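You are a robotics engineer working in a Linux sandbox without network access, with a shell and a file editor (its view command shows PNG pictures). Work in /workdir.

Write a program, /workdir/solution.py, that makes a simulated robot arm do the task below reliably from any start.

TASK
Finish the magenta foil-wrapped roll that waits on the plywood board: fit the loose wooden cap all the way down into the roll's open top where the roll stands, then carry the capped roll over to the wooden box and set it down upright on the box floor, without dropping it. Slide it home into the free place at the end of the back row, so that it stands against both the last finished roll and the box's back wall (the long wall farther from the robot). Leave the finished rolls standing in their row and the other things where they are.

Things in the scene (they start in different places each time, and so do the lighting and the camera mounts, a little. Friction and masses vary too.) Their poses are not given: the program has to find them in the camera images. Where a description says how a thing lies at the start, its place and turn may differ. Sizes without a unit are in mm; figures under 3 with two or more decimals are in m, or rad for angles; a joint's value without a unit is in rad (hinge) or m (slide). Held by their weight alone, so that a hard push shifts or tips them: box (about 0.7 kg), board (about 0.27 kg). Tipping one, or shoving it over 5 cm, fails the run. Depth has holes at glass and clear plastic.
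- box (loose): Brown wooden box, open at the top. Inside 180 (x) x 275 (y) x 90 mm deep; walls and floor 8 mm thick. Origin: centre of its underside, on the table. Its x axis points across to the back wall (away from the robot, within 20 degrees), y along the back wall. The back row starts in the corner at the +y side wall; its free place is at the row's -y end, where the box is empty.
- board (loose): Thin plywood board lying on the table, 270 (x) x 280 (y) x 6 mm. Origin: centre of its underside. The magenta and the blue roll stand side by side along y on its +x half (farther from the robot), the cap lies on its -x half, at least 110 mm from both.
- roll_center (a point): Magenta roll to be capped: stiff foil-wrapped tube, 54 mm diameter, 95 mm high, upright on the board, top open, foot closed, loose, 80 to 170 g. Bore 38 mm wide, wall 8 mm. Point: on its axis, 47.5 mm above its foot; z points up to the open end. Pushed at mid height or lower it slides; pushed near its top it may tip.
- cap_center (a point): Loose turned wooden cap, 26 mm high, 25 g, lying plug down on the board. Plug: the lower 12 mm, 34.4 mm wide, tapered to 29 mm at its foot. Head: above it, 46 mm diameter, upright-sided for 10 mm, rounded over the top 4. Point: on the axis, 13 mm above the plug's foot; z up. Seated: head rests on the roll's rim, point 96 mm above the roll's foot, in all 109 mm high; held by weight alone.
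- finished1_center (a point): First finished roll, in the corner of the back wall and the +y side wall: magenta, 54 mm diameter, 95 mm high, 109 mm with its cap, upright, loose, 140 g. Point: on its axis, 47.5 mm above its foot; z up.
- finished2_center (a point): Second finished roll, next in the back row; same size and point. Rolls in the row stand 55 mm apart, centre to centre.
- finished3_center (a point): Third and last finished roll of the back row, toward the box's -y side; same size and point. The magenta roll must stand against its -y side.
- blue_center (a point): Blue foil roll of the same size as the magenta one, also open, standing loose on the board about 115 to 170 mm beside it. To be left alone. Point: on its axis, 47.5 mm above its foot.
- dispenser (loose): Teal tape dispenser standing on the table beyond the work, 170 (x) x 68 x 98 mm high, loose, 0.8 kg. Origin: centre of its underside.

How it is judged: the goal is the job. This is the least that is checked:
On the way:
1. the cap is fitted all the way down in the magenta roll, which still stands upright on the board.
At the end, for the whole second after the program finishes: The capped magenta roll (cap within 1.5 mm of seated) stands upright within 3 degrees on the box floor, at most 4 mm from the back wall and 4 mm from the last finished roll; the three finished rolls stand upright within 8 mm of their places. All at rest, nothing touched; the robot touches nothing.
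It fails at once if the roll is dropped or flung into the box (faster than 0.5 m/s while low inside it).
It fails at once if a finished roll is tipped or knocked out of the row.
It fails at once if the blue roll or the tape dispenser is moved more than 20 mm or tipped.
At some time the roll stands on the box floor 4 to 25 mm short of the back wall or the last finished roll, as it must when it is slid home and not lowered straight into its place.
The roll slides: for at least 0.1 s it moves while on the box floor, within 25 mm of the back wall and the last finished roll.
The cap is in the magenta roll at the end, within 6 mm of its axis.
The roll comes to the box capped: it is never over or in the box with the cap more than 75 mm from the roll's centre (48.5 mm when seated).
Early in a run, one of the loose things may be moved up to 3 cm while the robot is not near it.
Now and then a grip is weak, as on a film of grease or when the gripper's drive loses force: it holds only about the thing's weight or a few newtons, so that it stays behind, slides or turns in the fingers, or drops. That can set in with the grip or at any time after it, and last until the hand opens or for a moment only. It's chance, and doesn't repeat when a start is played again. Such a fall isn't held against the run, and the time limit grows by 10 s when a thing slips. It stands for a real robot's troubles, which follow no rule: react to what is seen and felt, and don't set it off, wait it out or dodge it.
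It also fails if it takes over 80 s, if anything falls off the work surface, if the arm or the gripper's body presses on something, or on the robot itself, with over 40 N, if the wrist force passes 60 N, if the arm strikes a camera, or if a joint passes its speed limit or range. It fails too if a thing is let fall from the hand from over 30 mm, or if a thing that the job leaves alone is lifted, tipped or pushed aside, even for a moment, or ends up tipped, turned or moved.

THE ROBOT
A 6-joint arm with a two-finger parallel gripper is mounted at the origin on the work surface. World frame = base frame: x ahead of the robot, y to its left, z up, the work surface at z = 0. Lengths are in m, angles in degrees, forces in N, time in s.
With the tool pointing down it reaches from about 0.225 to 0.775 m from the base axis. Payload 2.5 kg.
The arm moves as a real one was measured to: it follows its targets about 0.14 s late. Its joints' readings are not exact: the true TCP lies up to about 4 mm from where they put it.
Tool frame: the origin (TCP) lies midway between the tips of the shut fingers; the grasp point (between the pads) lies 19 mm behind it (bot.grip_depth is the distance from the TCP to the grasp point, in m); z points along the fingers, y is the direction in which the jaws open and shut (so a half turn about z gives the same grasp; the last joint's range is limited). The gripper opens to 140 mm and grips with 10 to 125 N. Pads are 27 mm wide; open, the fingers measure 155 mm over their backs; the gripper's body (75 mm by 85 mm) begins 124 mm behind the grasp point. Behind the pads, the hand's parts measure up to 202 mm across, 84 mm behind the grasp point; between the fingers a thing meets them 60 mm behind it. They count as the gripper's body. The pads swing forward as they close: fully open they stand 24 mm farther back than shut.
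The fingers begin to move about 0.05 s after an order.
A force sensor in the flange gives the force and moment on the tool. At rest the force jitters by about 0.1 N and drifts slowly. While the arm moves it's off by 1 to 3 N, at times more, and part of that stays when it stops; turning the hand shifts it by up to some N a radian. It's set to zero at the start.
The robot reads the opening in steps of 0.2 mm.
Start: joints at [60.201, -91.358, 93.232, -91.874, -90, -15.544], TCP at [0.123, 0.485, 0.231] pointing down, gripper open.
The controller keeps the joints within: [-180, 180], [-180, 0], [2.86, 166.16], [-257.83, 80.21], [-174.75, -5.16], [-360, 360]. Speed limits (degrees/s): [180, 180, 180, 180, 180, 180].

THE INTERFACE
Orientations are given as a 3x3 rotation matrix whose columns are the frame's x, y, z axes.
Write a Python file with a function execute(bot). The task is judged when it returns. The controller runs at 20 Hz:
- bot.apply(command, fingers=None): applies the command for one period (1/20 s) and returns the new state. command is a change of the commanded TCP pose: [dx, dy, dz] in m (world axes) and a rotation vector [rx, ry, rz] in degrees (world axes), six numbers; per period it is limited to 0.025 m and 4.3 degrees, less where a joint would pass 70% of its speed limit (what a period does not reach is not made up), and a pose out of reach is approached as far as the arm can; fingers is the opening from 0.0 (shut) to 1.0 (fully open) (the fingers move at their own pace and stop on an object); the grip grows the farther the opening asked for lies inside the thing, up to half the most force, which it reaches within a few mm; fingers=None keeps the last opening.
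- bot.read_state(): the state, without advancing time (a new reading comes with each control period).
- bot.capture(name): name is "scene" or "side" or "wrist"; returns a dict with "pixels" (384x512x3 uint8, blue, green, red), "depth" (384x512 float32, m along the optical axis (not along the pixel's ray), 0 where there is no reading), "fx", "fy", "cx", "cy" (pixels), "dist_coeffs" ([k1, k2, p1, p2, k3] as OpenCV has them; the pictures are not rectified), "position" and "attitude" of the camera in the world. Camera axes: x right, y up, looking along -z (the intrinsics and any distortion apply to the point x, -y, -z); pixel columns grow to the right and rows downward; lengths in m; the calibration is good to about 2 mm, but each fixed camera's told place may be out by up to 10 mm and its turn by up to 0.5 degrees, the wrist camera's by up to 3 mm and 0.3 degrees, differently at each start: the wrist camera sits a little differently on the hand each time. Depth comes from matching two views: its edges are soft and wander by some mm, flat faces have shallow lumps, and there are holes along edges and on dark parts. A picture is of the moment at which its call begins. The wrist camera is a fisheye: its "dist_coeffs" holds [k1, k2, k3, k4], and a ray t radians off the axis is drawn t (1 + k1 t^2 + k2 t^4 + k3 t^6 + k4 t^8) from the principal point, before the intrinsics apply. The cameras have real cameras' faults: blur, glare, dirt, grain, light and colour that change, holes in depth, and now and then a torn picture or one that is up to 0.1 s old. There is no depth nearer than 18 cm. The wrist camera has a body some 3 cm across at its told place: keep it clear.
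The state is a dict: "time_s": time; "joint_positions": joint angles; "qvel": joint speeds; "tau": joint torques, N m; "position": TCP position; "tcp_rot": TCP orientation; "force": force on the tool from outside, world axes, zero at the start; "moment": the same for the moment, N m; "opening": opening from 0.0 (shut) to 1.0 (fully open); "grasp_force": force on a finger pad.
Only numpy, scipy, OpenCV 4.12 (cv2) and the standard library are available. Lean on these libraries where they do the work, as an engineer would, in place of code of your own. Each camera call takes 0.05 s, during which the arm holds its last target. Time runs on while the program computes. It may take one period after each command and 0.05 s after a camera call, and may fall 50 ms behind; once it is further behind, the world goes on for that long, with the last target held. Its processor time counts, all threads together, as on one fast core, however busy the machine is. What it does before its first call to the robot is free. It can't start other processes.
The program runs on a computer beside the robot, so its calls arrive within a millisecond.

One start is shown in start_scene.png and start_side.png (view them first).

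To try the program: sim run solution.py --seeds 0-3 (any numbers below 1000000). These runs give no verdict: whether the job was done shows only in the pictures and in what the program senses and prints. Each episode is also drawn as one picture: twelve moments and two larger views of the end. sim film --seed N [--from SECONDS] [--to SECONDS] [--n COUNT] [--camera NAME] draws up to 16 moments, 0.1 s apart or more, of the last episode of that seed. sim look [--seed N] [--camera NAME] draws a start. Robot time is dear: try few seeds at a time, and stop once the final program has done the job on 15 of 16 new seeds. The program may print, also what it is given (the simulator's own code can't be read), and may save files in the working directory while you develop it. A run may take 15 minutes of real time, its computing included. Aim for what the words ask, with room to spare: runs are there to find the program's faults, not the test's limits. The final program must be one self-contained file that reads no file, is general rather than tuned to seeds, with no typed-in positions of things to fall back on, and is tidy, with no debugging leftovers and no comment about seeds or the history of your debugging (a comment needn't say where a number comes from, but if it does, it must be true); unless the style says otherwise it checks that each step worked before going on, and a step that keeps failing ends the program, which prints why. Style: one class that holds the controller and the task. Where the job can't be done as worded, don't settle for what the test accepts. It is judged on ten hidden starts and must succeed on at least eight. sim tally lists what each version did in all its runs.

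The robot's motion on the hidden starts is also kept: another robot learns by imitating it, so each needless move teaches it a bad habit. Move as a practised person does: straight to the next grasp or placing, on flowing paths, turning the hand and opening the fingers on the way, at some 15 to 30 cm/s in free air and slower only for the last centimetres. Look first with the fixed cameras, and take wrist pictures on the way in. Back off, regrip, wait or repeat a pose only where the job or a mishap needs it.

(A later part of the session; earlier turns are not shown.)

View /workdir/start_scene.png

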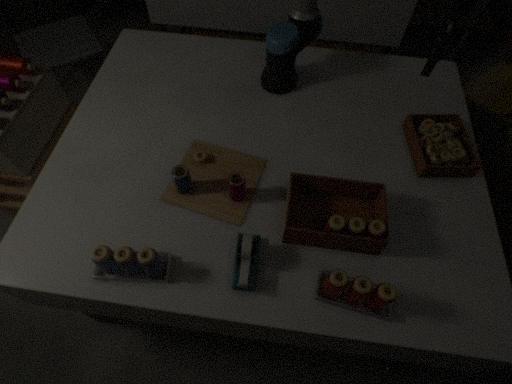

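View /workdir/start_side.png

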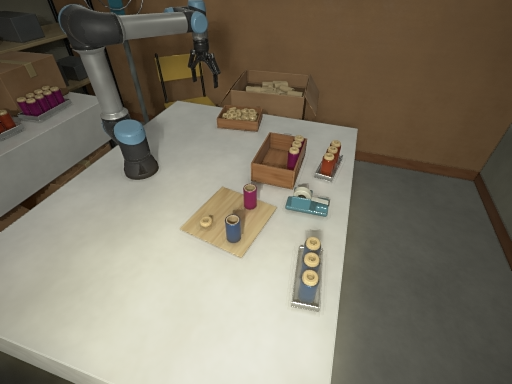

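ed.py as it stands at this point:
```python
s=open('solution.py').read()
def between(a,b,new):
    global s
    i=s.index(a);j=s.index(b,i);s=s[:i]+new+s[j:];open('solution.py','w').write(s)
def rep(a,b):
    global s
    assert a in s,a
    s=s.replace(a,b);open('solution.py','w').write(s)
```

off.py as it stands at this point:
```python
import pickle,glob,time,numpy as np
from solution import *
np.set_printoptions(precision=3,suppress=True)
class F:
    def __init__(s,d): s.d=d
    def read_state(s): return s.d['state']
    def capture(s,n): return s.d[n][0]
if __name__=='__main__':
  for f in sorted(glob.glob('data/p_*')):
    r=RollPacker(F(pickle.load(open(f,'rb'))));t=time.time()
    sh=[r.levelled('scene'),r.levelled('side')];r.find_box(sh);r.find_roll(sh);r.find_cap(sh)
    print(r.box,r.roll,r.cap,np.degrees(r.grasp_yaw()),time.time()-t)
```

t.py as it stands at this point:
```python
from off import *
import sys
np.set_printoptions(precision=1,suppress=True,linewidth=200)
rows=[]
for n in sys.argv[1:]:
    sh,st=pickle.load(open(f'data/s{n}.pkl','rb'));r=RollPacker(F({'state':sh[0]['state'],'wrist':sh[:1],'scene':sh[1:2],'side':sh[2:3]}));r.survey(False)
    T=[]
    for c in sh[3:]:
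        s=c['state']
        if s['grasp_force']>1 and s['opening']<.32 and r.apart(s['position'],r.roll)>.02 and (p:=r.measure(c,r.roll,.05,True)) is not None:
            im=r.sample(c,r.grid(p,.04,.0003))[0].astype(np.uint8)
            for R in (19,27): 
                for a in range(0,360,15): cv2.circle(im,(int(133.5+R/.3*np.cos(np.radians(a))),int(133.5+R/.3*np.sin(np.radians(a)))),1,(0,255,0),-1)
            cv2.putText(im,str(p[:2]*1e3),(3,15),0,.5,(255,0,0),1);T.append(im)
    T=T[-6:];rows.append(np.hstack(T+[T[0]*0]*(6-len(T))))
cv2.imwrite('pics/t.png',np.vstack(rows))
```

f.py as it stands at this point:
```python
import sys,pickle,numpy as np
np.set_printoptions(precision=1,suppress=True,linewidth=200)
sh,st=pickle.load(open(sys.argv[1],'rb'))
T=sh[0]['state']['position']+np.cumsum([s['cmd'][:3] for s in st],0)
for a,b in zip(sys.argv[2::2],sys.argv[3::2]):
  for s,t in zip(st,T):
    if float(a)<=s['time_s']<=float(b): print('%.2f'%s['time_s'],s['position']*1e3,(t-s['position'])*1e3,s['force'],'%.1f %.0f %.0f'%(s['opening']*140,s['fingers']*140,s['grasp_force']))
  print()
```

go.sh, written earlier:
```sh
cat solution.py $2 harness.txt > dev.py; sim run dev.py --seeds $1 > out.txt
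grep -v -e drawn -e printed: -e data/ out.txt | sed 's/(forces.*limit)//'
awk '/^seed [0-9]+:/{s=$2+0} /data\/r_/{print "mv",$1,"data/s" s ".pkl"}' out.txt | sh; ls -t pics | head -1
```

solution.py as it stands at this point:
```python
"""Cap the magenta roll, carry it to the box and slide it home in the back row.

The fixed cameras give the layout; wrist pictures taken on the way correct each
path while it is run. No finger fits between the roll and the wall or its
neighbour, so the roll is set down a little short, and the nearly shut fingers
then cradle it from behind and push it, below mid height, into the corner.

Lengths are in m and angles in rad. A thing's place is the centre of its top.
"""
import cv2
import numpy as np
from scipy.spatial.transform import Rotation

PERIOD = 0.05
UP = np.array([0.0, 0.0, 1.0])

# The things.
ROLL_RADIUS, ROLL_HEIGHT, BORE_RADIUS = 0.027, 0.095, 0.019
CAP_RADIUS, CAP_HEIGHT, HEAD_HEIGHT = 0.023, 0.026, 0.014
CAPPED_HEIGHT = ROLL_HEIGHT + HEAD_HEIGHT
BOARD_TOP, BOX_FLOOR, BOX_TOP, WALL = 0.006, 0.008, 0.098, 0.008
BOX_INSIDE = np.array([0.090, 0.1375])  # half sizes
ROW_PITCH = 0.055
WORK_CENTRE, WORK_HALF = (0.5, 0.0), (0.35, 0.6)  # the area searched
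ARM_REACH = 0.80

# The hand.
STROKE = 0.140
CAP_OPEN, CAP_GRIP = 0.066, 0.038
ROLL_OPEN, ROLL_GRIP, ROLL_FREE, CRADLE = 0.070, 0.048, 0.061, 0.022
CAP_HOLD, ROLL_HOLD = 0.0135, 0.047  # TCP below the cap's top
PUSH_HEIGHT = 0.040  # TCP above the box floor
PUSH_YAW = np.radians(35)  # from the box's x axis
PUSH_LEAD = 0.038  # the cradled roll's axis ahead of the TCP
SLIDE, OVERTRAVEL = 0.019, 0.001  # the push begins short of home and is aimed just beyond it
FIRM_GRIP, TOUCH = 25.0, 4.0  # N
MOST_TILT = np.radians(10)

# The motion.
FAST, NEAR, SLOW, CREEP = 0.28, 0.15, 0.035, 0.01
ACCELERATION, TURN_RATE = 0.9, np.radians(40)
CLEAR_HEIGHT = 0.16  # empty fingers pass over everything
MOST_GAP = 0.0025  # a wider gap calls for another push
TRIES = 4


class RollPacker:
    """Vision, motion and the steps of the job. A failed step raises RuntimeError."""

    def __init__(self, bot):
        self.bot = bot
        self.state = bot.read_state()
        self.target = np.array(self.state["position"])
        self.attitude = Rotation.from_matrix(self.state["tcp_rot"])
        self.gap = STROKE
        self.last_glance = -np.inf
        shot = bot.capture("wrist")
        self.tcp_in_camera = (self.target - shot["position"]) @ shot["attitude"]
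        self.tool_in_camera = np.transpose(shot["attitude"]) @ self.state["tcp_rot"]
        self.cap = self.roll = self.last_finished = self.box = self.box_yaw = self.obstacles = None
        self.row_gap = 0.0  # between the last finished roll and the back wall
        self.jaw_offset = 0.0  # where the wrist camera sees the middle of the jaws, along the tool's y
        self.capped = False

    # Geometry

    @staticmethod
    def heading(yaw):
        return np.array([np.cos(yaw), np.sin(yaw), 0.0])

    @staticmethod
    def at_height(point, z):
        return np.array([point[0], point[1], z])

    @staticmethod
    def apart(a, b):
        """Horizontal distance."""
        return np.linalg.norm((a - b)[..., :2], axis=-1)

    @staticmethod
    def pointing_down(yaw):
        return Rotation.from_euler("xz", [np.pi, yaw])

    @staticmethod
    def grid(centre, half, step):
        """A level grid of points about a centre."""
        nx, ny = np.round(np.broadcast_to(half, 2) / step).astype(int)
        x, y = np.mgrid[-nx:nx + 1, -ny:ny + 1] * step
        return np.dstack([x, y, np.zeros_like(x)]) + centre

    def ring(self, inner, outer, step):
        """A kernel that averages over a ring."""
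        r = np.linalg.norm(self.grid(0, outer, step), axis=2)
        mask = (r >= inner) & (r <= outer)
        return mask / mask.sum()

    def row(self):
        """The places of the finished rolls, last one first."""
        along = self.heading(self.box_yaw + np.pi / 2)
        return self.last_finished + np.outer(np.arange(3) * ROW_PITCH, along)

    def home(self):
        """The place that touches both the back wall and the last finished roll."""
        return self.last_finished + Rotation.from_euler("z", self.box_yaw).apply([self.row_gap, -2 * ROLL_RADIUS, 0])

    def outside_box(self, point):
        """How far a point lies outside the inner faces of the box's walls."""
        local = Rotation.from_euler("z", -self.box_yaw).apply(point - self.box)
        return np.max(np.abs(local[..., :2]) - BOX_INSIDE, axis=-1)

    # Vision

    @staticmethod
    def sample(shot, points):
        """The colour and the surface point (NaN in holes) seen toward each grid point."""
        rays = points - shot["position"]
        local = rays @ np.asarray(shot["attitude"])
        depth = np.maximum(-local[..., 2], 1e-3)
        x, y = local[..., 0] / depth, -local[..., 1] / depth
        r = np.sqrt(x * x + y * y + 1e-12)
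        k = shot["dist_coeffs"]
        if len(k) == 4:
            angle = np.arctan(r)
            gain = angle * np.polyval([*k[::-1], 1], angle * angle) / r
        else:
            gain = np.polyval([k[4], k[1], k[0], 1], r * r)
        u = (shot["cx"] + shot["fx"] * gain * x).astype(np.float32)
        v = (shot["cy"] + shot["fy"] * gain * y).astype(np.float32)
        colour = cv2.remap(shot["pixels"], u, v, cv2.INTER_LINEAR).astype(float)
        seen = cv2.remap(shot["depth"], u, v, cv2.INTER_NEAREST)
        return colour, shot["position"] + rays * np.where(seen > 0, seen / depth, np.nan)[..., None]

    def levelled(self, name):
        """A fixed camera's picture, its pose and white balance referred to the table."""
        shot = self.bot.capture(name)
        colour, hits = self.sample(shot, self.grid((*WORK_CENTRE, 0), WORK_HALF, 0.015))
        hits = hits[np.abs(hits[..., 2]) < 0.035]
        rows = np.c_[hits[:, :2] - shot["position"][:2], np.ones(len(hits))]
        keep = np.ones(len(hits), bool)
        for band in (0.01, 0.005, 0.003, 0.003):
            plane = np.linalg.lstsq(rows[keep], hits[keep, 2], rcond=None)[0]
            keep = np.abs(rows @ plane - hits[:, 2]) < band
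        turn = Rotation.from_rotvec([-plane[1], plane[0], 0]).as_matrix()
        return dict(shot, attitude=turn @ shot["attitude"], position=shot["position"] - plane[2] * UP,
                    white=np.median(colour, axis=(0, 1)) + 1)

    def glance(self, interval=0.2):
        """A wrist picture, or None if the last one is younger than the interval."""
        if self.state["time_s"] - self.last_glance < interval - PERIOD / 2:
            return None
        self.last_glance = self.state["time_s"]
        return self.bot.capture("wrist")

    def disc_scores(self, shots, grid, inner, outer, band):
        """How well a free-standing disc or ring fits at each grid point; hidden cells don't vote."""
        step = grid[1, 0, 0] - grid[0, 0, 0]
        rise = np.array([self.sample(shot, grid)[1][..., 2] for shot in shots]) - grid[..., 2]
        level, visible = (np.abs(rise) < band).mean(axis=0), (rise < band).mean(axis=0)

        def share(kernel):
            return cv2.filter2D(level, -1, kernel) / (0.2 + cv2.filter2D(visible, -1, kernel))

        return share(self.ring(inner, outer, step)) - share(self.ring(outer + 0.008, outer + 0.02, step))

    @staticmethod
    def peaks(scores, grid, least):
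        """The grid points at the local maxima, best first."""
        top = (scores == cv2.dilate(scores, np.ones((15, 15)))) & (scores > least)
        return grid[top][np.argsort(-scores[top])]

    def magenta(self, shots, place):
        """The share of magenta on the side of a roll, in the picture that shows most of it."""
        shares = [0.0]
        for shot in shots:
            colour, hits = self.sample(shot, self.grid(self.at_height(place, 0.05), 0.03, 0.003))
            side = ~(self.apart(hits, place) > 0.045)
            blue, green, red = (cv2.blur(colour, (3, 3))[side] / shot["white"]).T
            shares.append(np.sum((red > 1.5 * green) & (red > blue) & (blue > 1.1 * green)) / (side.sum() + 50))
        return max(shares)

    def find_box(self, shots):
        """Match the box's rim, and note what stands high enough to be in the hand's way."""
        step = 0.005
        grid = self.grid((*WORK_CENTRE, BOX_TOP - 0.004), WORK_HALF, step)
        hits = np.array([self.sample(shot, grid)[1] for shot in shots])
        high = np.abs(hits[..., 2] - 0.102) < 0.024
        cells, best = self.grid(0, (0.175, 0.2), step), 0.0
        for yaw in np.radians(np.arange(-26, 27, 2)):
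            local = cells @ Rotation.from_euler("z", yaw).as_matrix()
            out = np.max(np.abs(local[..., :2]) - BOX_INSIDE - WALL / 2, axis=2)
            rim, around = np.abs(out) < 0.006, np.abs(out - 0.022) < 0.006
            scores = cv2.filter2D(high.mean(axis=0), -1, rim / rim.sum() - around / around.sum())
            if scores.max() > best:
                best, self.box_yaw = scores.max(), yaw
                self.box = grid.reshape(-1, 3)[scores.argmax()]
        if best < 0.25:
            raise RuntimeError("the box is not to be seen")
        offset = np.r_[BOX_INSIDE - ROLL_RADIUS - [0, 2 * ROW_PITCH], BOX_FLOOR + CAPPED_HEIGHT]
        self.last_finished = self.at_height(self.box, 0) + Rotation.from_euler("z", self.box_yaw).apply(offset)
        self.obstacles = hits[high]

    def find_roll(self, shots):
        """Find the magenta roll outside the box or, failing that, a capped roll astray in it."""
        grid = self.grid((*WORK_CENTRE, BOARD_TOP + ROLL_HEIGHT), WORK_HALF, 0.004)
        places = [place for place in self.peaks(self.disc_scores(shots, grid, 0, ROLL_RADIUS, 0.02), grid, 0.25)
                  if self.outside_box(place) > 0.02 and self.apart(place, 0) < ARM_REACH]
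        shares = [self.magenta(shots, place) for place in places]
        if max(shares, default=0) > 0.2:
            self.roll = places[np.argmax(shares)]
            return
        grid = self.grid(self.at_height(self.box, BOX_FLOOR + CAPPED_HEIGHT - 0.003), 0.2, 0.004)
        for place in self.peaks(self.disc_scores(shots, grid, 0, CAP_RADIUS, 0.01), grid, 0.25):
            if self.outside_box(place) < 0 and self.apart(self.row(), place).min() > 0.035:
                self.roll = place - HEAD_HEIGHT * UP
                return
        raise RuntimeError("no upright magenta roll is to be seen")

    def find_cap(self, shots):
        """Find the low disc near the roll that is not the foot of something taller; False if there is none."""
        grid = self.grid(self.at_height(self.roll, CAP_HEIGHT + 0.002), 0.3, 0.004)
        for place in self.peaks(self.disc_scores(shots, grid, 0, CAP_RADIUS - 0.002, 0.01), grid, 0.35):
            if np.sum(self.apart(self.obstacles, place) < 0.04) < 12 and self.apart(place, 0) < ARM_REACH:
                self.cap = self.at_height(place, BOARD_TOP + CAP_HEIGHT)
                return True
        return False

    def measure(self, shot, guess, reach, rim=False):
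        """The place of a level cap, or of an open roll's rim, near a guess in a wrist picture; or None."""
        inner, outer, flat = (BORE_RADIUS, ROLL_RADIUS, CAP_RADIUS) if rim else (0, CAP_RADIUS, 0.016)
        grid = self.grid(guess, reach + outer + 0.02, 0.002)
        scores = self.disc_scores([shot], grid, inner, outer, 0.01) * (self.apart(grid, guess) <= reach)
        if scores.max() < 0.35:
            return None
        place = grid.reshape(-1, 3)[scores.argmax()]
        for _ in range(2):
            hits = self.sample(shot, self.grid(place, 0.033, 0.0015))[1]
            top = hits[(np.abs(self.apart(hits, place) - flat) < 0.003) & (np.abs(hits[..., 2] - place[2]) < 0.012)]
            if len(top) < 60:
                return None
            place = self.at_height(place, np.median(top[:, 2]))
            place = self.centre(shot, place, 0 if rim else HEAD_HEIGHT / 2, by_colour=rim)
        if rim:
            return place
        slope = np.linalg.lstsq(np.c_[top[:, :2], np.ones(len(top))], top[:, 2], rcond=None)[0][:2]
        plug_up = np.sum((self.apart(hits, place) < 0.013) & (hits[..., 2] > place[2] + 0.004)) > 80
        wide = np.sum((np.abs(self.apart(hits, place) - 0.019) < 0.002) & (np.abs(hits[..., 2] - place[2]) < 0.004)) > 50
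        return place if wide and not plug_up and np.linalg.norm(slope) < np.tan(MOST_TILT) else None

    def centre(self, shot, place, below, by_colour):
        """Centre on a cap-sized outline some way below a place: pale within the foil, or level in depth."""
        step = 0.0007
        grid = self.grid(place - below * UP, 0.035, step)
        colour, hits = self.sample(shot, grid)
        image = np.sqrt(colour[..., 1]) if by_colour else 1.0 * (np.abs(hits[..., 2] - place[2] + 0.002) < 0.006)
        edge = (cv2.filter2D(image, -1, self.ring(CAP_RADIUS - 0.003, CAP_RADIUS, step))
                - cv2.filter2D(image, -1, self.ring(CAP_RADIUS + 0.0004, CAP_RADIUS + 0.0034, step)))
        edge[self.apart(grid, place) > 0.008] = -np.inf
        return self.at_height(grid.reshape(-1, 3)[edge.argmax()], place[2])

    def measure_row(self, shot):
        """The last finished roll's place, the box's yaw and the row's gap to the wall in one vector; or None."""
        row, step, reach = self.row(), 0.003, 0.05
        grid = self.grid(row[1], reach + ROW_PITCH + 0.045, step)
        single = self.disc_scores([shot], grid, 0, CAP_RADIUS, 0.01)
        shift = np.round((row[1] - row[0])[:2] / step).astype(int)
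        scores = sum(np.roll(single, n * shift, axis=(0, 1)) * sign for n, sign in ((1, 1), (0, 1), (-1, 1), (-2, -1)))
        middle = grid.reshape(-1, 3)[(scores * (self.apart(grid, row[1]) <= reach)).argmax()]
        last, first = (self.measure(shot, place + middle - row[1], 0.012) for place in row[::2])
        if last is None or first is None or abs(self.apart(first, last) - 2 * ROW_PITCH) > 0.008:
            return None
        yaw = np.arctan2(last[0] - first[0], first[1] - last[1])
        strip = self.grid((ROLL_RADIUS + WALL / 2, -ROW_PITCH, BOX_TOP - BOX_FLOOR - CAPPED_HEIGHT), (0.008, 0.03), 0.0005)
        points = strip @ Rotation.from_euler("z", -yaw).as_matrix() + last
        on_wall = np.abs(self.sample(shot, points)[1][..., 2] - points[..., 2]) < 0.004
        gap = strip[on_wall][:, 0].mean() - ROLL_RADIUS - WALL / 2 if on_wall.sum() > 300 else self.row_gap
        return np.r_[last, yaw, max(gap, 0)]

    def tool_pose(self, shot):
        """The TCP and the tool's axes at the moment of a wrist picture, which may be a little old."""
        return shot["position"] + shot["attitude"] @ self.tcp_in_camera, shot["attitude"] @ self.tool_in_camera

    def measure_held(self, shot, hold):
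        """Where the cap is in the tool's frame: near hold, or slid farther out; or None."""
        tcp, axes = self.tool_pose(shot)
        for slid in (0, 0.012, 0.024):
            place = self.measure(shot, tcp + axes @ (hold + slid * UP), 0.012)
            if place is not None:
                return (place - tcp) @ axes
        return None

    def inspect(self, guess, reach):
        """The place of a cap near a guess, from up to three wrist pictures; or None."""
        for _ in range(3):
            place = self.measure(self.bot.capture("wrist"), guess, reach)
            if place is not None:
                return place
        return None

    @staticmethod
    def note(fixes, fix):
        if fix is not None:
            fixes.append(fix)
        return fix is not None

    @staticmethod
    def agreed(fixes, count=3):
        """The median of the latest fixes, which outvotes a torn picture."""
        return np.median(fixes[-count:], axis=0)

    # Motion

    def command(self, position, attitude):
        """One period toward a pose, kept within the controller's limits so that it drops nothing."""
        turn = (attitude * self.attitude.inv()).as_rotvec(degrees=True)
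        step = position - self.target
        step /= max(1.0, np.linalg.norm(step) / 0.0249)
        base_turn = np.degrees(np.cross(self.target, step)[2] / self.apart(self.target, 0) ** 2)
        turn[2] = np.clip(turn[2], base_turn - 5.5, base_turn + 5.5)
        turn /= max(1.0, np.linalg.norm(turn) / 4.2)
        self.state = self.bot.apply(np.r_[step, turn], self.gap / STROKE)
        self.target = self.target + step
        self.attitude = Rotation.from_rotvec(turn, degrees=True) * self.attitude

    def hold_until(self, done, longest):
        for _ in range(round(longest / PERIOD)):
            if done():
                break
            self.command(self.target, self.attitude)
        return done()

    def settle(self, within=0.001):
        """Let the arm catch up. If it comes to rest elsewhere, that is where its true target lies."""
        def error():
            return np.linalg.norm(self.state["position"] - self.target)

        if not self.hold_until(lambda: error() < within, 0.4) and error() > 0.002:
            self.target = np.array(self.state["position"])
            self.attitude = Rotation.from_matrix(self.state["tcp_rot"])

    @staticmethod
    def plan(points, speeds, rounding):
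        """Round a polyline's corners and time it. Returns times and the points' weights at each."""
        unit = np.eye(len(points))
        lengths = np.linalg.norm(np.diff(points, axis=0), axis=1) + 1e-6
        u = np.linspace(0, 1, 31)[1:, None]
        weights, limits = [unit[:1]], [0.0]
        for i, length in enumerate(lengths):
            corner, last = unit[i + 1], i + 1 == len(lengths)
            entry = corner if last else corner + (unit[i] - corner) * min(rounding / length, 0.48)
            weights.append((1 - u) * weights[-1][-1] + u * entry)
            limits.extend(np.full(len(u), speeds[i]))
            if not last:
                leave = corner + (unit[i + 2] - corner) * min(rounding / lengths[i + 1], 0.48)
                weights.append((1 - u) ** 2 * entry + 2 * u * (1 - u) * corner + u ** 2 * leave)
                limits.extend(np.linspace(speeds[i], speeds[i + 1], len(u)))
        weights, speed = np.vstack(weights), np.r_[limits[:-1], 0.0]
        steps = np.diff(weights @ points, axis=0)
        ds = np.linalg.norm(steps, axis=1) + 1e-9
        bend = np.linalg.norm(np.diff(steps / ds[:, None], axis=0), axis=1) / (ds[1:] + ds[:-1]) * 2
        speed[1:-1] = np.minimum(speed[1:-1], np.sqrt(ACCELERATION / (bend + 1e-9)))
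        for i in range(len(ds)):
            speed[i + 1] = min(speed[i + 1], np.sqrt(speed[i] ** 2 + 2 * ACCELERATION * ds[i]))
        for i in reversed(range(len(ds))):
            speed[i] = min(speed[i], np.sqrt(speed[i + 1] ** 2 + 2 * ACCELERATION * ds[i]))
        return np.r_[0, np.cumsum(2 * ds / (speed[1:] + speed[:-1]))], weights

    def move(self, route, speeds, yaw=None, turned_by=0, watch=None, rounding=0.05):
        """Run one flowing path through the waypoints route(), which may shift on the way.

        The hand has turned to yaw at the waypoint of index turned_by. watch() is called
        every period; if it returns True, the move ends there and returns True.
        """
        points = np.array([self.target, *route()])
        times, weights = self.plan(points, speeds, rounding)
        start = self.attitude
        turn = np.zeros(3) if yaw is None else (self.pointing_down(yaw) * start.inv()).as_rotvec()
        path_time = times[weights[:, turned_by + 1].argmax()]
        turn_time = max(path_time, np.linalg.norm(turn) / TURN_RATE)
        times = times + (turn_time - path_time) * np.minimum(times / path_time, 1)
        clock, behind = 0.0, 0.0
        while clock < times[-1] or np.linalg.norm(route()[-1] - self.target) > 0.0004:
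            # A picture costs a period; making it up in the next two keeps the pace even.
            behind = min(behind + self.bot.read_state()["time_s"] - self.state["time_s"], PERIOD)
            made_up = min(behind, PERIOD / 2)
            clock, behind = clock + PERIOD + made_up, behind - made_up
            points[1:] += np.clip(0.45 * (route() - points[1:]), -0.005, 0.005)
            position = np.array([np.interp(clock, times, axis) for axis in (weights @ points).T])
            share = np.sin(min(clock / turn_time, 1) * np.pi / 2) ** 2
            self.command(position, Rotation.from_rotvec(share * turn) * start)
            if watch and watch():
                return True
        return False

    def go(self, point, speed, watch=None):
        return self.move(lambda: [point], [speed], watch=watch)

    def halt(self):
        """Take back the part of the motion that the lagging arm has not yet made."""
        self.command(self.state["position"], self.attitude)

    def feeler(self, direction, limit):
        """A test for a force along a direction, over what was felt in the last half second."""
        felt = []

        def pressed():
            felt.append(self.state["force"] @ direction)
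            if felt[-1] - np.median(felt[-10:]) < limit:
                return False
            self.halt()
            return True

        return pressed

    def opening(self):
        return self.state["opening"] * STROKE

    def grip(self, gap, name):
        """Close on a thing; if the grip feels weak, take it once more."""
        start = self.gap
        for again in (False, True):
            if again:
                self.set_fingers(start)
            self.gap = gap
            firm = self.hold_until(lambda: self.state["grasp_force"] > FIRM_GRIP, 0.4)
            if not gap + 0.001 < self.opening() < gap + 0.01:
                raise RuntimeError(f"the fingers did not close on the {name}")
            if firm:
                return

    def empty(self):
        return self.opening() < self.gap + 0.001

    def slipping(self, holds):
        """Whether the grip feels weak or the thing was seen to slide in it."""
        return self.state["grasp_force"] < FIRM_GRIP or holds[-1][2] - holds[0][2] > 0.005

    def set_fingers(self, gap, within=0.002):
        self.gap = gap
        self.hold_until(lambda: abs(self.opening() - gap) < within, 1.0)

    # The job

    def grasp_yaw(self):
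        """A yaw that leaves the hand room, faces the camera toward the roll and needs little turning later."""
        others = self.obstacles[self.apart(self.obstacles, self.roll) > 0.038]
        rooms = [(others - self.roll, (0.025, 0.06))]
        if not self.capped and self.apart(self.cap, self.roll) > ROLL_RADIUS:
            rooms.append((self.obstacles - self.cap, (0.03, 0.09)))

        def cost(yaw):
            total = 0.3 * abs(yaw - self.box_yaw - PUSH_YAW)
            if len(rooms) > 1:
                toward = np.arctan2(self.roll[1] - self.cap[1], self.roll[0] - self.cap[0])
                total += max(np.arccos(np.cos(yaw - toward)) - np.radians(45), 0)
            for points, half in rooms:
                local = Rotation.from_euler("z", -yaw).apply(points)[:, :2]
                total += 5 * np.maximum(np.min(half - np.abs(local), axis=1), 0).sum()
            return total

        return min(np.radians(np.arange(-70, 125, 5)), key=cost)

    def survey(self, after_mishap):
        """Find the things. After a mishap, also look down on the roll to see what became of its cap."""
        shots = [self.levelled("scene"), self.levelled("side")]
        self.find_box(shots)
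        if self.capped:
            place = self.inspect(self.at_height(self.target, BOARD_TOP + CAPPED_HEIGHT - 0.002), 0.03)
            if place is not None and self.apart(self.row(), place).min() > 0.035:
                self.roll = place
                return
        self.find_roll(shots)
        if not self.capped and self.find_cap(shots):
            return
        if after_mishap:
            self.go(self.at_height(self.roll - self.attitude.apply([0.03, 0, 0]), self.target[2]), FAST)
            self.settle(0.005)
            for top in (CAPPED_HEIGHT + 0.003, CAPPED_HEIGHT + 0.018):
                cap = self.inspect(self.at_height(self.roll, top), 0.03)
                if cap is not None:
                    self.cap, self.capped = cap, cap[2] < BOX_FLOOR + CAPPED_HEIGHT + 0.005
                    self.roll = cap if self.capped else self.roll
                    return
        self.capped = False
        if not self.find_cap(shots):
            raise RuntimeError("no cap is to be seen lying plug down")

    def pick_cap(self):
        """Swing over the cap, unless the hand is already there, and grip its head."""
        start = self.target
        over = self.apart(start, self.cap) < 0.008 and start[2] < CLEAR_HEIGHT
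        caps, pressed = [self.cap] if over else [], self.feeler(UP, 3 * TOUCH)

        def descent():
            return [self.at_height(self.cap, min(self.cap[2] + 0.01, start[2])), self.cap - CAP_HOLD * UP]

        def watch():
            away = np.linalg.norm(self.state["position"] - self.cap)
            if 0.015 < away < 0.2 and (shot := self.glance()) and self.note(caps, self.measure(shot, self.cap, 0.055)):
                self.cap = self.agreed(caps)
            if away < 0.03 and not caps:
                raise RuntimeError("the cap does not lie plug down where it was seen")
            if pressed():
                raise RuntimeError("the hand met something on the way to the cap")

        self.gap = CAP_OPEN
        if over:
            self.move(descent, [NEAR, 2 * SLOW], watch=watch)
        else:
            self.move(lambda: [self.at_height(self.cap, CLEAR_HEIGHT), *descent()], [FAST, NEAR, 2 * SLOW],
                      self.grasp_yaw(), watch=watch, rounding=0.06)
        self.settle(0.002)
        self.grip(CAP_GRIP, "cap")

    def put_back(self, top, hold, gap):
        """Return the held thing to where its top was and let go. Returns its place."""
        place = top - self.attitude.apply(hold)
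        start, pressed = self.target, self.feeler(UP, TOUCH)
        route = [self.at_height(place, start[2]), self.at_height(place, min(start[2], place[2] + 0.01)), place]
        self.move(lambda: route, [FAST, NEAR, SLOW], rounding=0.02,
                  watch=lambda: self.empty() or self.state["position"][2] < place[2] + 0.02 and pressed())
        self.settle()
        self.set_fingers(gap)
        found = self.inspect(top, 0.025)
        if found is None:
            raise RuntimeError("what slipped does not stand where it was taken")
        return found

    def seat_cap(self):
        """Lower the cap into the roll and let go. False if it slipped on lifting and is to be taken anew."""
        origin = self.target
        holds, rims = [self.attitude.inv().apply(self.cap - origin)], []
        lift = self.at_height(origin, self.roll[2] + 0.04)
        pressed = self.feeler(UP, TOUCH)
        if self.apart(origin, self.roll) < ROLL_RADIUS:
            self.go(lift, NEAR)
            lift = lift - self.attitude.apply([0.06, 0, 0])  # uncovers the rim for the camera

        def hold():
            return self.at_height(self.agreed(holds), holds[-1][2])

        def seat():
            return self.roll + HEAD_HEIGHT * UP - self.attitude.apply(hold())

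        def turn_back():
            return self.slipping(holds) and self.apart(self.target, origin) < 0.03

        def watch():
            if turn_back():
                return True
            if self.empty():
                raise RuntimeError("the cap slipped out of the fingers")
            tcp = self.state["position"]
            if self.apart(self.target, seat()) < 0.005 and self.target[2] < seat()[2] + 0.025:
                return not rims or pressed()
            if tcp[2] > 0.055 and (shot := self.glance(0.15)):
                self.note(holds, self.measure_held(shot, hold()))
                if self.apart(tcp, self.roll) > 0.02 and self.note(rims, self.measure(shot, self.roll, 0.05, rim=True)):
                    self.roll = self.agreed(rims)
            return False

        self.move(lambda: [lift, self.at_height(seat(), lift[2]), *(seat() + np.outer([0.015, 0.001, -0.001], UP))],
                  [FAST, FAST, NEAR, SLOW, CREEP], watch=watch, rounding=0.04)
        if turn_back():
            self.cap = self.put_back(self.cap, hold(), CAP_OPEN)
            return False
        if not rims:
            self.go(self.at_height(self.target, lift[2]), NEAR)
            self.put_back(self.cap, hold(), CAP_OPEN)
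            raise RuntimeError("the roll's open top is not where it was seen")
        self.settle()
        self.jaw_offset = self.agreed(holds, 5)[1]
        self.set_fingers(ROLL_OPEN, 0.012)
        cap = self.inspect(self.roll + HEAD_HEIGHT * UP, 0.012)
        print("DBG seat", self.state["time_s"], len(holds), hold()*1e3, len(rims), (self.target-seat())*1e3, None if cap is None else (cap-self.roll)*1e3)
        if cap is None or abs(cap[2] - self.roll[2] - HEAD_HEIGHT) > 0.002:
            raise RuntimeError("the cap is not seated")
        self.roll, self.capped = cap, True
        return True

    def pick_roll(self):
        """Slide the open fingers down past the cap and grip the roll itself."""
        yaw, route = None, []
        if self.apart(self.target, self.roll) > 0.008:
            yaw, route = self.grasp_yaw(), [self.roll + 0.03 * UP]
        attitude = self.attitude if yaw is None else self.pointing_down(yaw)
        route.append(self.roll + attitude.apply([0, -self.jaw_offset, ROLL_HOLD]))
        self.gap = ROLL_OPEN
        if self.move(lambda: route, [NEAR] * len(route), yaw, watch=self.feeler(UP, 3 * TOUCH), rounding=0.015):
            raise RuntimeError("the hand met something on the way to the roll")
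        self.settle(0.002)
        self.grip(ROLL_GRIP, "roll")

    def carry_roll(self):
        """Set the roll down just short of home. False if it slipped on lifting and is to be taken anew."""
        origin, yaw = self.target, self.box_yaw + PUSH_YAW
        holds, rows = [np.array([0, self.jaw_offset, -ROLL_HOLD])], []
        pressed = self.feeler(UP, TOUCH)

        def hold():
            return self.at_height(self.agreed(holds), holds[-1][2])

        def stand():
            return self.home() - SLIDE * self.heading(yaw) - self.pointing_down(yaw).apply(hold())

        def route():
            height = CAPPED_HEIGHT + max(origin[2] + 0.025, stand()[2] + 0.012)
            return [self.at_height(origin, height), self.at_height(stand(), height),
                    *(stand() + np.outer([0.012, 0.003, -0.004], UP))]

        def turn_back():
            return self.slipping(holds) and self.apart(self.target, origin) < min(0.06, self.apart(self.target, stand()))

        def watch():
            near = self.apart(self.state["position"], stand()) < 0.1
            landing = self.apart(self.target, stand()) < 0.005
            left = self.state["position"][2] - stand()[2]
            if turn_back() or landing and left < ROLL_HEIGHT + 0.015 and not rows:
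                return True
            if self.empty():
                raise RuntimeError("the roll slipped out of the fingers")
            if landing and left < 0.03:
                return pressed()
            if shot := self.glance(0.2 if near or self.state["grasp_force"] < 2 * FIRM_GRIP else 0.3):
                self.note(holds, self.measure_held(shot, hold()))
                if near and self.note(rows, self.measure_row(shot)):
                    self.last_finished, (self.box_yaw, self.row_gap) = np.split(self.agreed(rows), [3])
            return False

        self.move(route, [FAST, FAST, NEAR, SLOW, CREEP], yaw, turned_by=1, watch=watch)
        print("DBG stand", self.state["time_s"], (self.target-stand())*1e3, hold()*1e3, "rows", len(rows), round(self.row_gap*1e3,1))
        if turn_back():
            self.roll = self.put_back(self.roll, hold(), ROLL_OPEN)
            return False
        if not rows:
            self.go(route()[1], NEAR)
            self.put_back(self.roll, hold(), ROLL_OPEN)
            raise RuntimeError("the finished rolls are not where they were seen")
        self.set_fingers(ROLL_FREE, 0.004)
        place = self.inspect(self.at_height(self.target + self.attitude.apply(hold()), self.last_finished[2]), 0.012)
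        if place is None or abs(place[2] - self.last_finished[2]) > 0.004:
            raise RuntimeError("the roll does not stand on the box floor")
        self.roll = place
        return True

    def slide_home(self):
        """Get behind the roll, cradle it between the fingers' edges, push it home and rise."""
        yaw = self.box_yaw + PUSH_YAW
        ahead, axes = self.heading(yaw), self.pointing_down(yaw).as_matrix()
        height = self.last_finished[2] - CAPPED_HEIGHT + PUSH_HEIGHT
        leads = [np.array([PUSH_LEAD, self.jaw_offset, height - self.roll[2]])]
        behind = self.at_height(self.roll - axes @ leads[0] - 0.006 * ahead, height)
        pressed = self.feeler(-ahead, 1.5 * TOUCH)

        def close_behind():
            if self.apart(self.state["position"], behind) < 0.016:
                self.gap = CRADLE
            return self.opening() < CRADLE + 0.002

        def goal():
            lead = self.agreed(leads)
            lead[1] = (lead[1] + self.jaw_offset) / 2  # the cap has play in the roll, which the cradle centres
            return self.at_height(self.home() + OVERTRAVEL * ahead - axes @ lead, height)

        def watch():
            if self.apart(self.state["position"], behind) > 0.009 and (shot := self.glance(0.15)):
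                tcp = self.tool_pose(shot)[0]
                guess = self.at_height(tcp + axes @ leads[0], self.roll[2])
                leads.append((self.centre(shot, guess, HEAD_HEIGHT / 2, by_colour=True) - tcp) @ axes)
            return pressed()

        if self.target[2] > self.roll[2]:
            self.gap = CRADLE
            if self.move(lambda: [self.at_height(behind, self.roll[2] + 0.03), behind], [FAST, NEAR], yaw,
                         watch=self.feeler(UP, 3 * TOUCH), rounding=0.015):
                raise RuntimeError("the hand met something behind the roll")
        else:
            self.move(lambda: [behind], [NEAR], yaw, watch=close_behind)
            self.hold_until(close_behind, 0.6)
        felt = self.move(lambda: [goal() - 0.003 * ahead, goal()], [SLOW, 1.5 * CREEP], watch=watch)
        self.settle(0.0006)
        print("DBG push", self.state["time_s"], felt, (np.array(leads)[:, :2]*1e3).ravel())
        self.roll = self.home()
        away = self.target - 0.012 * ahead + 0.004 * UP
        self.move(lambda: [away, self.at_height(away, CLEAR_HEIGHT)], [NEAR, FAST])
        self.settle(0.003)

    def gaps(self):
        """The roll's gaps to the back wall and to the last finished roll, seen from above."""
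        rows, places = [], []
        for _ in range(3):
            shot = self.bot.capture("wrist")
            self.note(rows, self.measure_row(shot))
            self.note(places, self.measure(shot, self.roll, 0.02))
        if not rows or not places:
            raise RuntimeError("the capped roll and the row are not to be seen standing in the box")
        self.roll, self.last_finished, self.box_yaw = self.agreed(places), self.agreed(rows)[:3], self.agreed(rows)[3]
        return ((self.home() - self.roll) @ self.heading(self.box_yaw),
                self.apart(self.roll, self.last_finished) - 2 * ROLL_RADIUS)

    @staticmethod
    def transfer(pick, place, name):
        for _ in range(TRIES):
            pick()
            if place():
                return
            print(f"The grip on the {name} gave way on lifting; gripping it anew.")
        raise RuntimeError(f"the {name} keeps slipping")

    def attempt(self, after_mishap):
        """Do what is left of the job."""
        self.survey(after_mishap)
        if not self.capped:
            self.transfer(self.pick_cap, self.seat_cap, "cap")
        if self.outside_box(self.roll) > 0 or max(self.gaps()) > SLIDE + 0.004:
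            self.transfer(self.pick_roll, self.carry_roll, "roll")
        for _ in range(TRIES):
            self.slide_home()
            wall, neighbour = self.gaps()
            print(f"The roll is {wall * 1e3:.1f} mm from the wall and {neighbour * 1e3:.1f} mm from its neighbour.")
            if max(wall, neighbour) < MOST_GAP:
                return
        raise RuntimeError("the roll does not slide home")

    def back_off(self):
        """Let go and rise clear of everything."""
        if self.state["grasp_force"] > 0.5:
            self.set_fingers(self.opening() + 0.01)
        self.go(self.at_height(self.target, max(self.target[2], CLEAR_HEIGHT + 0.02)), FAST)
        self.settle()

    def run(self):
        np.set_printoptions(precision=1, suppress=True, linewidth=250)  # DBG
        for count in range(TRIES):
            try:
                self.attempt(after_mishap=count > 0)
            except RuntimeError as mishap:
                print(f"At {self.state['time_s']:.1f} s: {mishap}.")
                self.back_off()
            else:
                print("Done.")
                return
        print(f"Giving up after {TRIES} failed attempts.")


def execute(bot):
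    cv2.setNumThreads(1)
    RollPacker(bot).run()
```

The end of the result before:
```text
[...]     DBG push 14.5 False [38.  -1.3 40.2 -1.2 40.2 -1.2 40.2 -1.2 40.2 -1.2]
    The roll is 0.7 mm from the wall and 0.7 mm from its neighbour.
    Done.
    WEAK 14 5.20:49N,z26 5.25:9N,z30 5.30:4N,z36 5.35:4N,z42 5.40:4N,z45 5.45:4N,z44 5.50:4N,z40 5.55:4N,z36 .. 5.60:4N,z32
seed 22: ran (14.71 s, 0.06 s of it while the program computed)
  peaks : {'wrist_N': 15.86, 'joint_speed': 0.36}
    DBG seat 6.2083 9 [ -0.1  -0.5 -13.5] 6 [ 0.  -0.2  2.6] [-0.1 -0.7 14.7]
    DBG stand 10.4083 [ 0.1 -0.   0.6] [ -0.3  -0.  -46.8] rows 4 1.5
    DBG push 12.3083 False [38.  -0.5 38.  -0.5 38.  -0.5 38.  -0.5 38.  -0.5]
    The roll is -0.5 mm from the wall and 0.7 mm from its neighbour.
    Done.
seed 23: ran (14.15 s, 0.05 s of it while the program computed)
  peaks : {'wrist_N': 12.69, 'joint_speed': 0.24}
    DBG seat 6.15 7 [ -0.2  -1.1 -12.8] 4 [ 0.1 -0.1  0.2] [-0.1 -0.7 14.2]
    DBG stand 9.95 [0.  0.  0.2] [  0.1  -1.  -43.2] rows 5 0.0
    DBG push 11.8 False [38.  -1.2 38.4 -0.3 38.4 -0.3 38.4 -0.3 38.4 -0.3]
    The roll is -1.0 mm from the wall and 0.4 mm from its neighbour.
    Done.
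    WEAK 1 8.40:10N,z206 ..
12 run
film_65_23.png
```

```bash
cd /workdir; python3 - <<'E'
from ed import *
rep("        self.gap = STROKE\n","        self.gap = STROKE\n        self.careful = False  # set during a move: the rest of it is slow enough to stop on contact\n")
rep("ACCELERATION, TURN_RATE","CAREFUL = 0.025\nACCELERATION, TURN_RATE")
rep("FAST, NEAR, SLOW, CREEP = 0.28, 0.15, 0.035, 0.01\nCAREFUL = 0.025","FAST, NEAR, SLOW, CAREFUL, CREEP = 0.28, 0.15, 0.035, 0.025, 0.01")
rep("Returns times and the points' weights at each.","Returns times, with the speed and the points' weights at each.")
rep("speed[:-1]))], weights","speed[:-1]))], speed, weights")
rep("times, weights = self.plan","times, pace, weights = self.plan")
rep("        clock, behind = 0.0, 0.0\n","        clock, behind, self.careful = 0.0, 0.0, False\n")
rep("            clock, behind = clock + PERIOD + made_up, behind - made_up\n","""            behind -= made_up
            clock += PERIOD / max(1.0, np.interp(clock, times, pace) / CAREFUL) if self.careful else PERIOD + made_up
""")
rep("for slid in (0, 0.012, 0.024):","for slid in (0, 0.012, 0.024, 0.036):")
rep('''        """Where the cap is in the tool's frame: near hold, or slid farther out; or None."""''','''        """Where the cap is in the tool's frame: near hold, or slid toward the fingertips; or None."""''')
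rep('''            if place is not None:
                return (place - tcp) @ axes''','''            if place is not None and place[2] > tcp[2]:
                return (place - tcp) @ axes''')
between("        place = top - self.attitude.apply(hold)","        self.set_fingers(gap)\n        found",'''        self.halt()
        self.settle(0.003)
        holds, pressed = [hold], self.feeler(UP, TOUCH)
        seen = self.note(holds, self.measure_held(self.bot.capture("wrist"), hold))
        start, place = self.target, top - self.attitude.apply(holds[-1])

        def watch():
            self.careful = self.apart(self.target, place) < 0.005 and (not seen or self.target[2] < place[2] + 0.02)
            return self.empty() or self.careful and pressed()

        if not self.empty():
            self.move(lambda: [self.at_height(place, start[2]), place - 0.001 * UP], [FAST, NEAR],
                      watch=watch, rounding=0.01)
            self.settle()
''')
rep('''                return not rims or pressed()
''','''                self.careful |= self.slipping(holds)
                return not rims or pressed()
''')
rep('''            if landing and left < 0.03:
''','''            self.careful |= landing and left < 0.055 and self.slipping(holds)
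            if landing and left < 0.03:
''')
rep('''            if landing and left < 0.03:
''','''            if self.careful or landing and left < 0.03:
''')
E
sed -i 's/\[3:\]\[-42:\]/[3:45]/' harness.txt;  sh go.sh 0,3,5 inject.txt; cat > t.py <<'E'
from off import *
sh,st=pickle.load(open(f'data/s13.pkl','rb'));r=RollPacker(F({'state':sh[0]['state'],'wrist':sh[:1],'scene':sh[1:2],'side':sh[2:3]}));r.survey(False)
print(r.row(),r.box_yaw)
for i,c in enumerate(sh[3:]):
    if r.apart(c['state']['position'],r.home())<.12: print(i+1,c['state']['position'],r.measure_row(c),[r.measure(c,p,.025) for p in r.row()])
E
python3 t.py
```

```text
seed 0: ran (17.05 s, 0.05 s of it while the program computed)
  peaks : {'wrist_N': 47.32, 'joint_speed': 0.29}
    INJECT ('c', 0.1)
    at 4.8999999999999995
    The grip on the cap gave way on lifting; gripping it anew.
    DBG seat 8.55 7 [  0.1  -0.7 -12.8] 4 [-0.  -0.   0.2] [-0.1 -0.7 14. ]
    DBG stand 12.75 [-0.1 -0.  -0.3] [  0.   -0.3 -46.4] rows 5 0.6
    DBG push 14.7 False [38.  -0.7 35.6 -0.1 35.3  0.6 35.3  0.6 35.3  0.6]
    The roll is -0.5 mm from the wall and -0.2 mm from its neighbour.
    Done.
seed 3: stopped at 8.10 s: the force at the wrist passed 60 N (8.1 s, 0.06 s of it while the program computed)
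  peaks : {'wrist_N': 60.02, 'joint_speed': 0.27}
    INJECT ('r', 0.15)
    DBG seat 6.7583 7 [ -0.1  -1.5 -12.9] 6 [-0.  -0.   0.4] [-0.1 -0.6 14.6]
    at 7.608300000000001
    DBG stand 7.7583 [ 98.5 465.3  40.2] [ -0.1  -1.5 -46.5] rows 0 0.0
seed 5: ran (14.05 s, 0.05 s of it while the program computed)
  peaks : {'wrist_N': 43.94, 'joint_speed': 0.29}
    INJECT ('r', 3.1)
    DBG seat 5.7 7 [ -0.3  -1.3 -12.7] 5 [-0. -0.  0.] [ 0.6 -1.1 14.2]
    at 9.5
    DBG stand 9.9 [ 0.7 -0.4 13.2] [ -1.3  -0.3 -46.1] rows 4 0.9
    DBG push 11.7 False [38.  -1.3 40.5 -1.5 40.5 -1.5 40.5 -1.5 40.2 -0.9]
    The roll is 1.2 mm from the wall and -0.6 mm from its neighbour.
    Done.
3 run
film_68_5.png
[[ 0.553 -0.256  0.117]
 [ 0.558 -0.201  0.117]
 [ 0.564 -0.147  0.117]] -0.10471975511965978
2 [ 0.556 -0.238  0.207] None [None, None, array([ 0.572, -0.149,  0.122])]
3 [ 0.541 -0.287  0.203] None [None, array([ 0.563, -0.203,  0.122]), array([ 0.57 , -0.15 ,  0.122])]
16 [ 0.557 -0.237  0.207] None [None, None, array([ 0.571, -0.149,  0.122])]
17 [ 0.542 -0.286  0.203] None [None, array([ 0.563, -0.203,  0.122]), array([ 0.57 , -0.149,  0.122])]
30 [ 0.557 -0.235  0.207] None [None, None, array([ 0.571, -0.149,  0.122])]
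31 [ 0.542 -0.285  0.204] None [None, array([ 0.563, -0.204,  0.122]), array([ 0.57 , -0.15 ,  0.122])]
32 [ 0.534 -0.312  0.182] [ 0.556 -0.258  0.122 -0.124  0.   ] [array([ 0.556, -0.258,  0.122]), array([ 0.562, -0.204,  0.122]), array([ 0.569, -0.149,  0.122])]
33 [ 0.532 -0.318  0.152] [ 0.555 -0.258  0.122 -0.123  0.   ] [array([ 0.555, -0.258,  0.122]), array([ 0.562, -0.204,  0.121]), array([ 0.569, -0.149,  0.122])]
34 [ 0.533 -0.32   0.125] [ 0.555 -0.258  0.121 -0.124  0.   ] [array([ 0.555, -0.258,  0.121]), array([ 0.562, -0.204,  0.121]), array([ 0.568, -0.149,  0.121])]
35 [ 0.533 -0.32   0.076] None [array([ 0.555, -0.257,  0.121]), None, None]
36 [ 0.503 -0.336  0.053] None [None, None, None]
37 [ 0.507 -0.334  0.053] None [None, None, None]
38 [ 0.511 -0.332  0.053] None [None, None, None]
39 [ 0.514 -0.33   0.053] None [None, None, None]
40 [ 0.506 -0.335  0.158] [ 0.556 -0.257  0.122 -0.123  0.   ] [array([ 0.555, -0.257,  0.122]), array([ 0.563, -0.203,  0.122]), array([ 0.569, -0.149,  0.121])]
41 [ 0.506 -0.335  0.159] [ 0.556 -0.257  0.122 -0.117  0.   ] [array([ 0.556, -0.257,  0.122]), array([ 0.563, -0.203,  0.122]), array([ 0.569, -0.149,  0.122])]
42 [ 0.506 -0.334  0.16 ] [ 0.556 -0.257  0.122 -0.124  0.   ] [array([ 0.555, -0.257,  0.122]), array([ 0.563, -0.203,  0.122]), array([ 0.569, -0.148,  0.122])]
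```

```bash
cd /workdir; python3 f.py data/s3.pkl 7.6 8.2; python3 f.py data/s5.pkl 9.45 10.0; python3 - <<'E'
from ed import *
rep('''        self.halt()
        self.settle(0.003)
''','''        self.halt(0.3)  # more would make the fast arm swing back
        self.settle(0.003)
''')
between("    def halt","    def feeler",'''    def halt(self, share=1.0):
        """Take back a share of the motion that the lagging arm has not yet made."""
        self.command(self.target + share * (self.state["position"] - self.target), self.attitude)

''')
between("        last, first = (self.measure","        yaw = np.arctan2(last",'''        row = row + middle - row[1]
        last, first = self.measure(shot, row[0], 0.012), self.measure(shot, row[2], 0.012)
        if last is None and first is not None and (second := self.measure(shot, row[1], 0.012)) is not None:
            last = 2 * second - first  # the carried roll hides the last one
        if last is None or first is None or abs(self.apart(first, last) - 2 * ROW_PITCH) > 0.008:
            return None
''')
rep('''        def watch():
            near = self''','''        def see_row(shot):
            if self.note(rows, self.measure_row(shot)):
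                self.last_finished, (self.box_yaw, self.row_gap) = np.split(self.agreed(rows), [3])
            return bool(rows)

        def watch():
            near = self''')
rep('''            if turn_back() or landing and left < ROLL_HEIGHT + 0.015 and not rows:
                return True
''','''            if turn_back():
                return True
            if landing and left < CAPPED_HEIGHT + 0.015 and not rows:
                return not any(see_row(self.bot.capture("wrist")) for _ in range(6))
''')
rep('''                if near and self.note(rows, self.measure_row(shot)):
                    self.last_finished, (self.box_yaw, self.row_gap) = np.split(self.agreed(rows), [3])
''','''                if near:
                    see_row(shot)
''')
E
sh go.sh 0,3 inject.txt; sh go.sh 13,24,25,26,27,28
```

```text
7.61 [626.2 218.3  71.2] [0.1 0.  6.1] [-0.4 -2.1 -2.8] 51.2 48 62
7.66 [625.9 218.2  72.7] [ 0.3  0.1 15.6] [-0.5 -2.2 -4.1] 51.2 48 62
7.71 [625.7 218.2  76.9] [ 0.5  0.1 21.4] [-0.7 -2.1 -4.4] 51.2 55 62
7.76 [625.9 218.2  84.2] [ 0.4  0.1 26.5] [-1. -2. -2.] 54.8 55 0
7.81 [626.2 218.3  93.2] [-0.3 -0.  -7.4] [-1.4 -3.9  1.8] 55.0 55 0
7.86 [627.5 218.4  96.6] [ -1.6  -0.2 -10.8] [ 0.  -2.1  5. ] 55.0 55 0
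7.91 [626.8 218.3  92.7] [-0.9 -0.1 -7. ] [-1.5 -3.2  0.5] 55.0 48 1
7.96 [626.9 218.   90.9] [-1.   0.2 -5.1] [-14.9  -6.2  49.2] 50.3 48 54
8.01 [627.1 218.   91. ] [-1.2  0.3 -5.2] [-18.4  -7.3  54.2] 50.3 48 57
8.06 [627.1 217.9  90.9] [-1.2  0.3 -5.1] [-19.4  -7.5  57.1] 50.3 48 57

9.45 [ 533.7 -168.   116.7] [ -0.    0.9 -14.6] [ 1.4 -0.  -2.1] 51.6 48 62
9.50 [ 533.8 -167.6  111.5] [ -0.3   0.6 -16.9] [ 2.1 -1.1 -0.5] 51.6 48 62
9.55 [ 533.8 -167.4  105.4] [ -0.4   0.4 -15.1] [ 1.9 -0.2 -1.3] 51.6 55 62
9.65 [ 533.4 -167.    94.8] [ 0.1 -0.  -9.9] [ 2.5 -0.5  0.4] 55.0 55 0
9.70 [ 533.6 -167.    91.2] [ 0.  -0.  -7.6] [2.5 0.1 0.6] 55.0 55 0
9.75 [ 533.5 -167.    87.9] [ 0.1 -0.  -5.5] [ 2.1 -0.9 -0.2] 55.0 55 0
9.80 [ 533.5 -166.9   85.5] [ 0.1 -0.  -4.2] [ 2.2 -0.6  0.1] 55.0 48 0
9.85 [ 534.3 -167.4   85.2] [-0.7  0.4 -5. ] [-5.6  4.  41.3] 50.9 48 60
9.90 [ 534.9 -167.7   85. ] [-0.6  0.3  0.2] [-7.4  5.  49.4] 50.9 48 60
9.95 [ 535.1 -167.7   85.3] [-0.7  0.3 -0.2] [-2.2  1.7 26.8] 50.9 61 60
10.00 [ 534.5 -167.4   84.8] [-0.1  0.   0.4] [ 1.7 -0.3 -0.3] 59.7 61 0

seed 0: ran (16.7 s, 0.05 s of it while the program computed)
  peaks : {'wrist_N': 10.27, 'joint_speed': 0.29}
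    INJECT ('c', 0.1)
    at 4.8999999999999995
    The grip on the cap gave way on lifting; gripping it anew.
    DBG seat 8.2 7 [  0.4  -0.2 -12.8] 4 [-0. -0. -1.] [ 0.6  0.  14. ]
    DBG stand 12.4 [-0.1 -0.  -0.3] [ -0.1  -0.5 -46.3] rows 5 0.2
    DBG push 14.35 False [38.  -0.3 36.2  0.5 36.2  0.5 36.2  0.5 36.2  0.5]
    The roll is -1.1 mm from the wall and -0.2 mm from its neighbour.
    Done.
seed 3: ran (17.2 s, 0.05 s of it while the program computed)
  peaks : {'wrist_N': 12.71, 'joint_speed': 0.5}
    INJECT ('r', 0.15)
    DBG seat 6.75 7 [ -0.1  -1.3 -12.6] 6 [ 0.  0. -1.] [-0.1 -0.6 14.7]
    at 7.550000000000001
    DBG stand 7.7 [ 98.3 465.2  39.9] [  0.2  -1.  -46.2] rows 0 0.0
    The grip on the roll gave way on lifting; gripping it anew.
    DBG stand 12.9 [-0.   0.1  0.9] [ -0.   -0.2 -46.4] rows 5 1.4
    DBG push 14.85 False [38.  -1.3 38.4 -1.8 38.  -1.3 38.1 -0.3 37.6 -0.8]
    The roll is 0.7 mm from the wall and 1.4 mm from its neighbour.
    Done.
    WEAK 36 4.85:28N,z29 4.90:26N,z35 4.95:26N,z44 5.00:25N,z55 5.05:25N,z67 5.15:25N,z91 5.20:25N,z100 5.30:25N,z120 .. 5.35:25N,z127 5.80:25N,z140 6.15:25N,z117 6.45:25N,z106 8.20:6N,z102
2 run
film_70_3.png
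seed 13: ran (15.0 s)
  peaks : {'wrist_N': 10.99, 'joint_speed': 0.34}
    DBG seat 6.05 9 [ -0.3   0.1 -12.2] 6 [-0.  0. -1.] [ 0.5  0.1 13.8]
    DBG stand 10.75 [ 0.1  0.  -0.1] [  0.1   0.4 -44.5] rows 4 0.0
    DBG push 12.65 False [38.   0.2 38.9 -0.1 38.9 -0.1 38.9 -0.1 38.9 -0.1]
    The roll is -1.6 mm from the wall and -0.2 mm from its neighbour.
    Done.
seed 24: ran (14.36 s, 0.11 s of it while the program computed)
  peaks : {'wrist_N': 21.1, 'joint_speed': 0.24}
    DBG seat 5.35 8 [ -0.1  -2.9 -13.6] 5 [-0.  -0.1  3.3] [-0.8 -0.1 15. ]
    DBG stand 10.0 [ 0.2 -0.1  0.8] [ -0.1  -3.2 -46.6] rows 5 0.5
    DBG push 11.9 False [38.  -3.5 40.7 -2.4 40.7 -2.4 40.7 -2.4 40.7 -2.4]
    The roll is -0.9 mm from the wall and 1.3 mm from its neighbour.
    Done.
seed 25: ran (15.51 s, 0.06 s of it while the program computed)
  peaks : {'wrist_N': 12.07, 'joint_speed': 0.33}
    DBG seat 7.1083 8 [ -0.5  -3.  -13.6] 6 [-0.  -0.1  1.5] [ 0.6 -0.1 14.6]
    DBG stand 11.2083 [-0.1 -0.   0.4] [ -0.2  -4.  -46.5] rows 5 0.7
    DBG push 13.1583 False [38.  -3.  36.4 -3.1 36.4 -3.1 36.4 -3.1 36.4 -3.1]
    The roll is -0.7 mm from the wall and 0.6 mm from its neighbour.
    Done.
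seed 26: ran (15.96 s, 0.06 s of it while the program computed)
  peaks : {'wrist_N': 10.76, 'joint_speed': 0.29}
    DBG seat 7.0083 7 [ -0.4  -2.3 -12.1] 5 [ 0. -0. -0.] [ 0.  -0.6 14.2]
    DBG stand 11.7083 [-0.   0.  -0.3] [ -0.5  -2.  -45.2] rows 5 1.1
    DBG push 13.6083 False [38.  -2.3 36.5 -1.7 36.5 -1.7 36.5 -1.7 36.5 -1.7]
    The roll is -0.7 mm from the wall and -1.0 mm from its neighbour.
    Done.
    WEAK 53 8.46:37N,z187 8.51:28N,z193 8.56:27N,z197 8.66:27N,z204 8.71:27N,z205 8.76:27N,z205 8.86:27N,z206 8.91:27N,z206 .. 8.96:27N,z206 9.36:27N,z206 9.76:27N,z206 10.16:27N,z205 10.56:27N,z164 10.96:27N,z110 11.31:27N,z83 11.61:27N,z76
seed 27: ran (14.45 s, 0.05 s of it while the program computed)
  peaks : {'wrist_N': 9.57, 'joint_speed': 0.28}
    DBG seat 5.85 8 [  0.    0.9 -12.8] 5 [-0.  -0.  -0.1] [-0.1  0.  14.3]
    DBG stand 10.2 [0.  0.1 0.3] [ -0.1   1.2 -46.1] rows 5 0.7
    DBG push 12.1 False [38.   1.  40.2  1.4 39.8  2.  39.8  2.  39.8  2. ]
    The roll is -1.5 mm from the wall and -0.5 mm from its neighbour.
    Done.
seed 28: ran (15.05 s)
  peaks : {'wrist_N': 11.94, 'joint_speed': 0.29}
    DBG seat 6.8 7 [ -0.2  -2.2 -12.8] 5 [ 0.  -0.   0.1] [ 0.5  0.1 14.1]
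    DBG stand 10.8 [-0.   0.  -0.2] [ -0.4  -2.5 -46.4] rows 5 0.8
    DBG push 12.7 False [38.  -2.2 40.4 -0.5 40.4 -0.5 40.4 -0.5 40.4 -0.5]
    The roll is 0.2 mm from the wall and 0.6 mm from its neighbour.
    Done.
6 run
film_76_28.png
```

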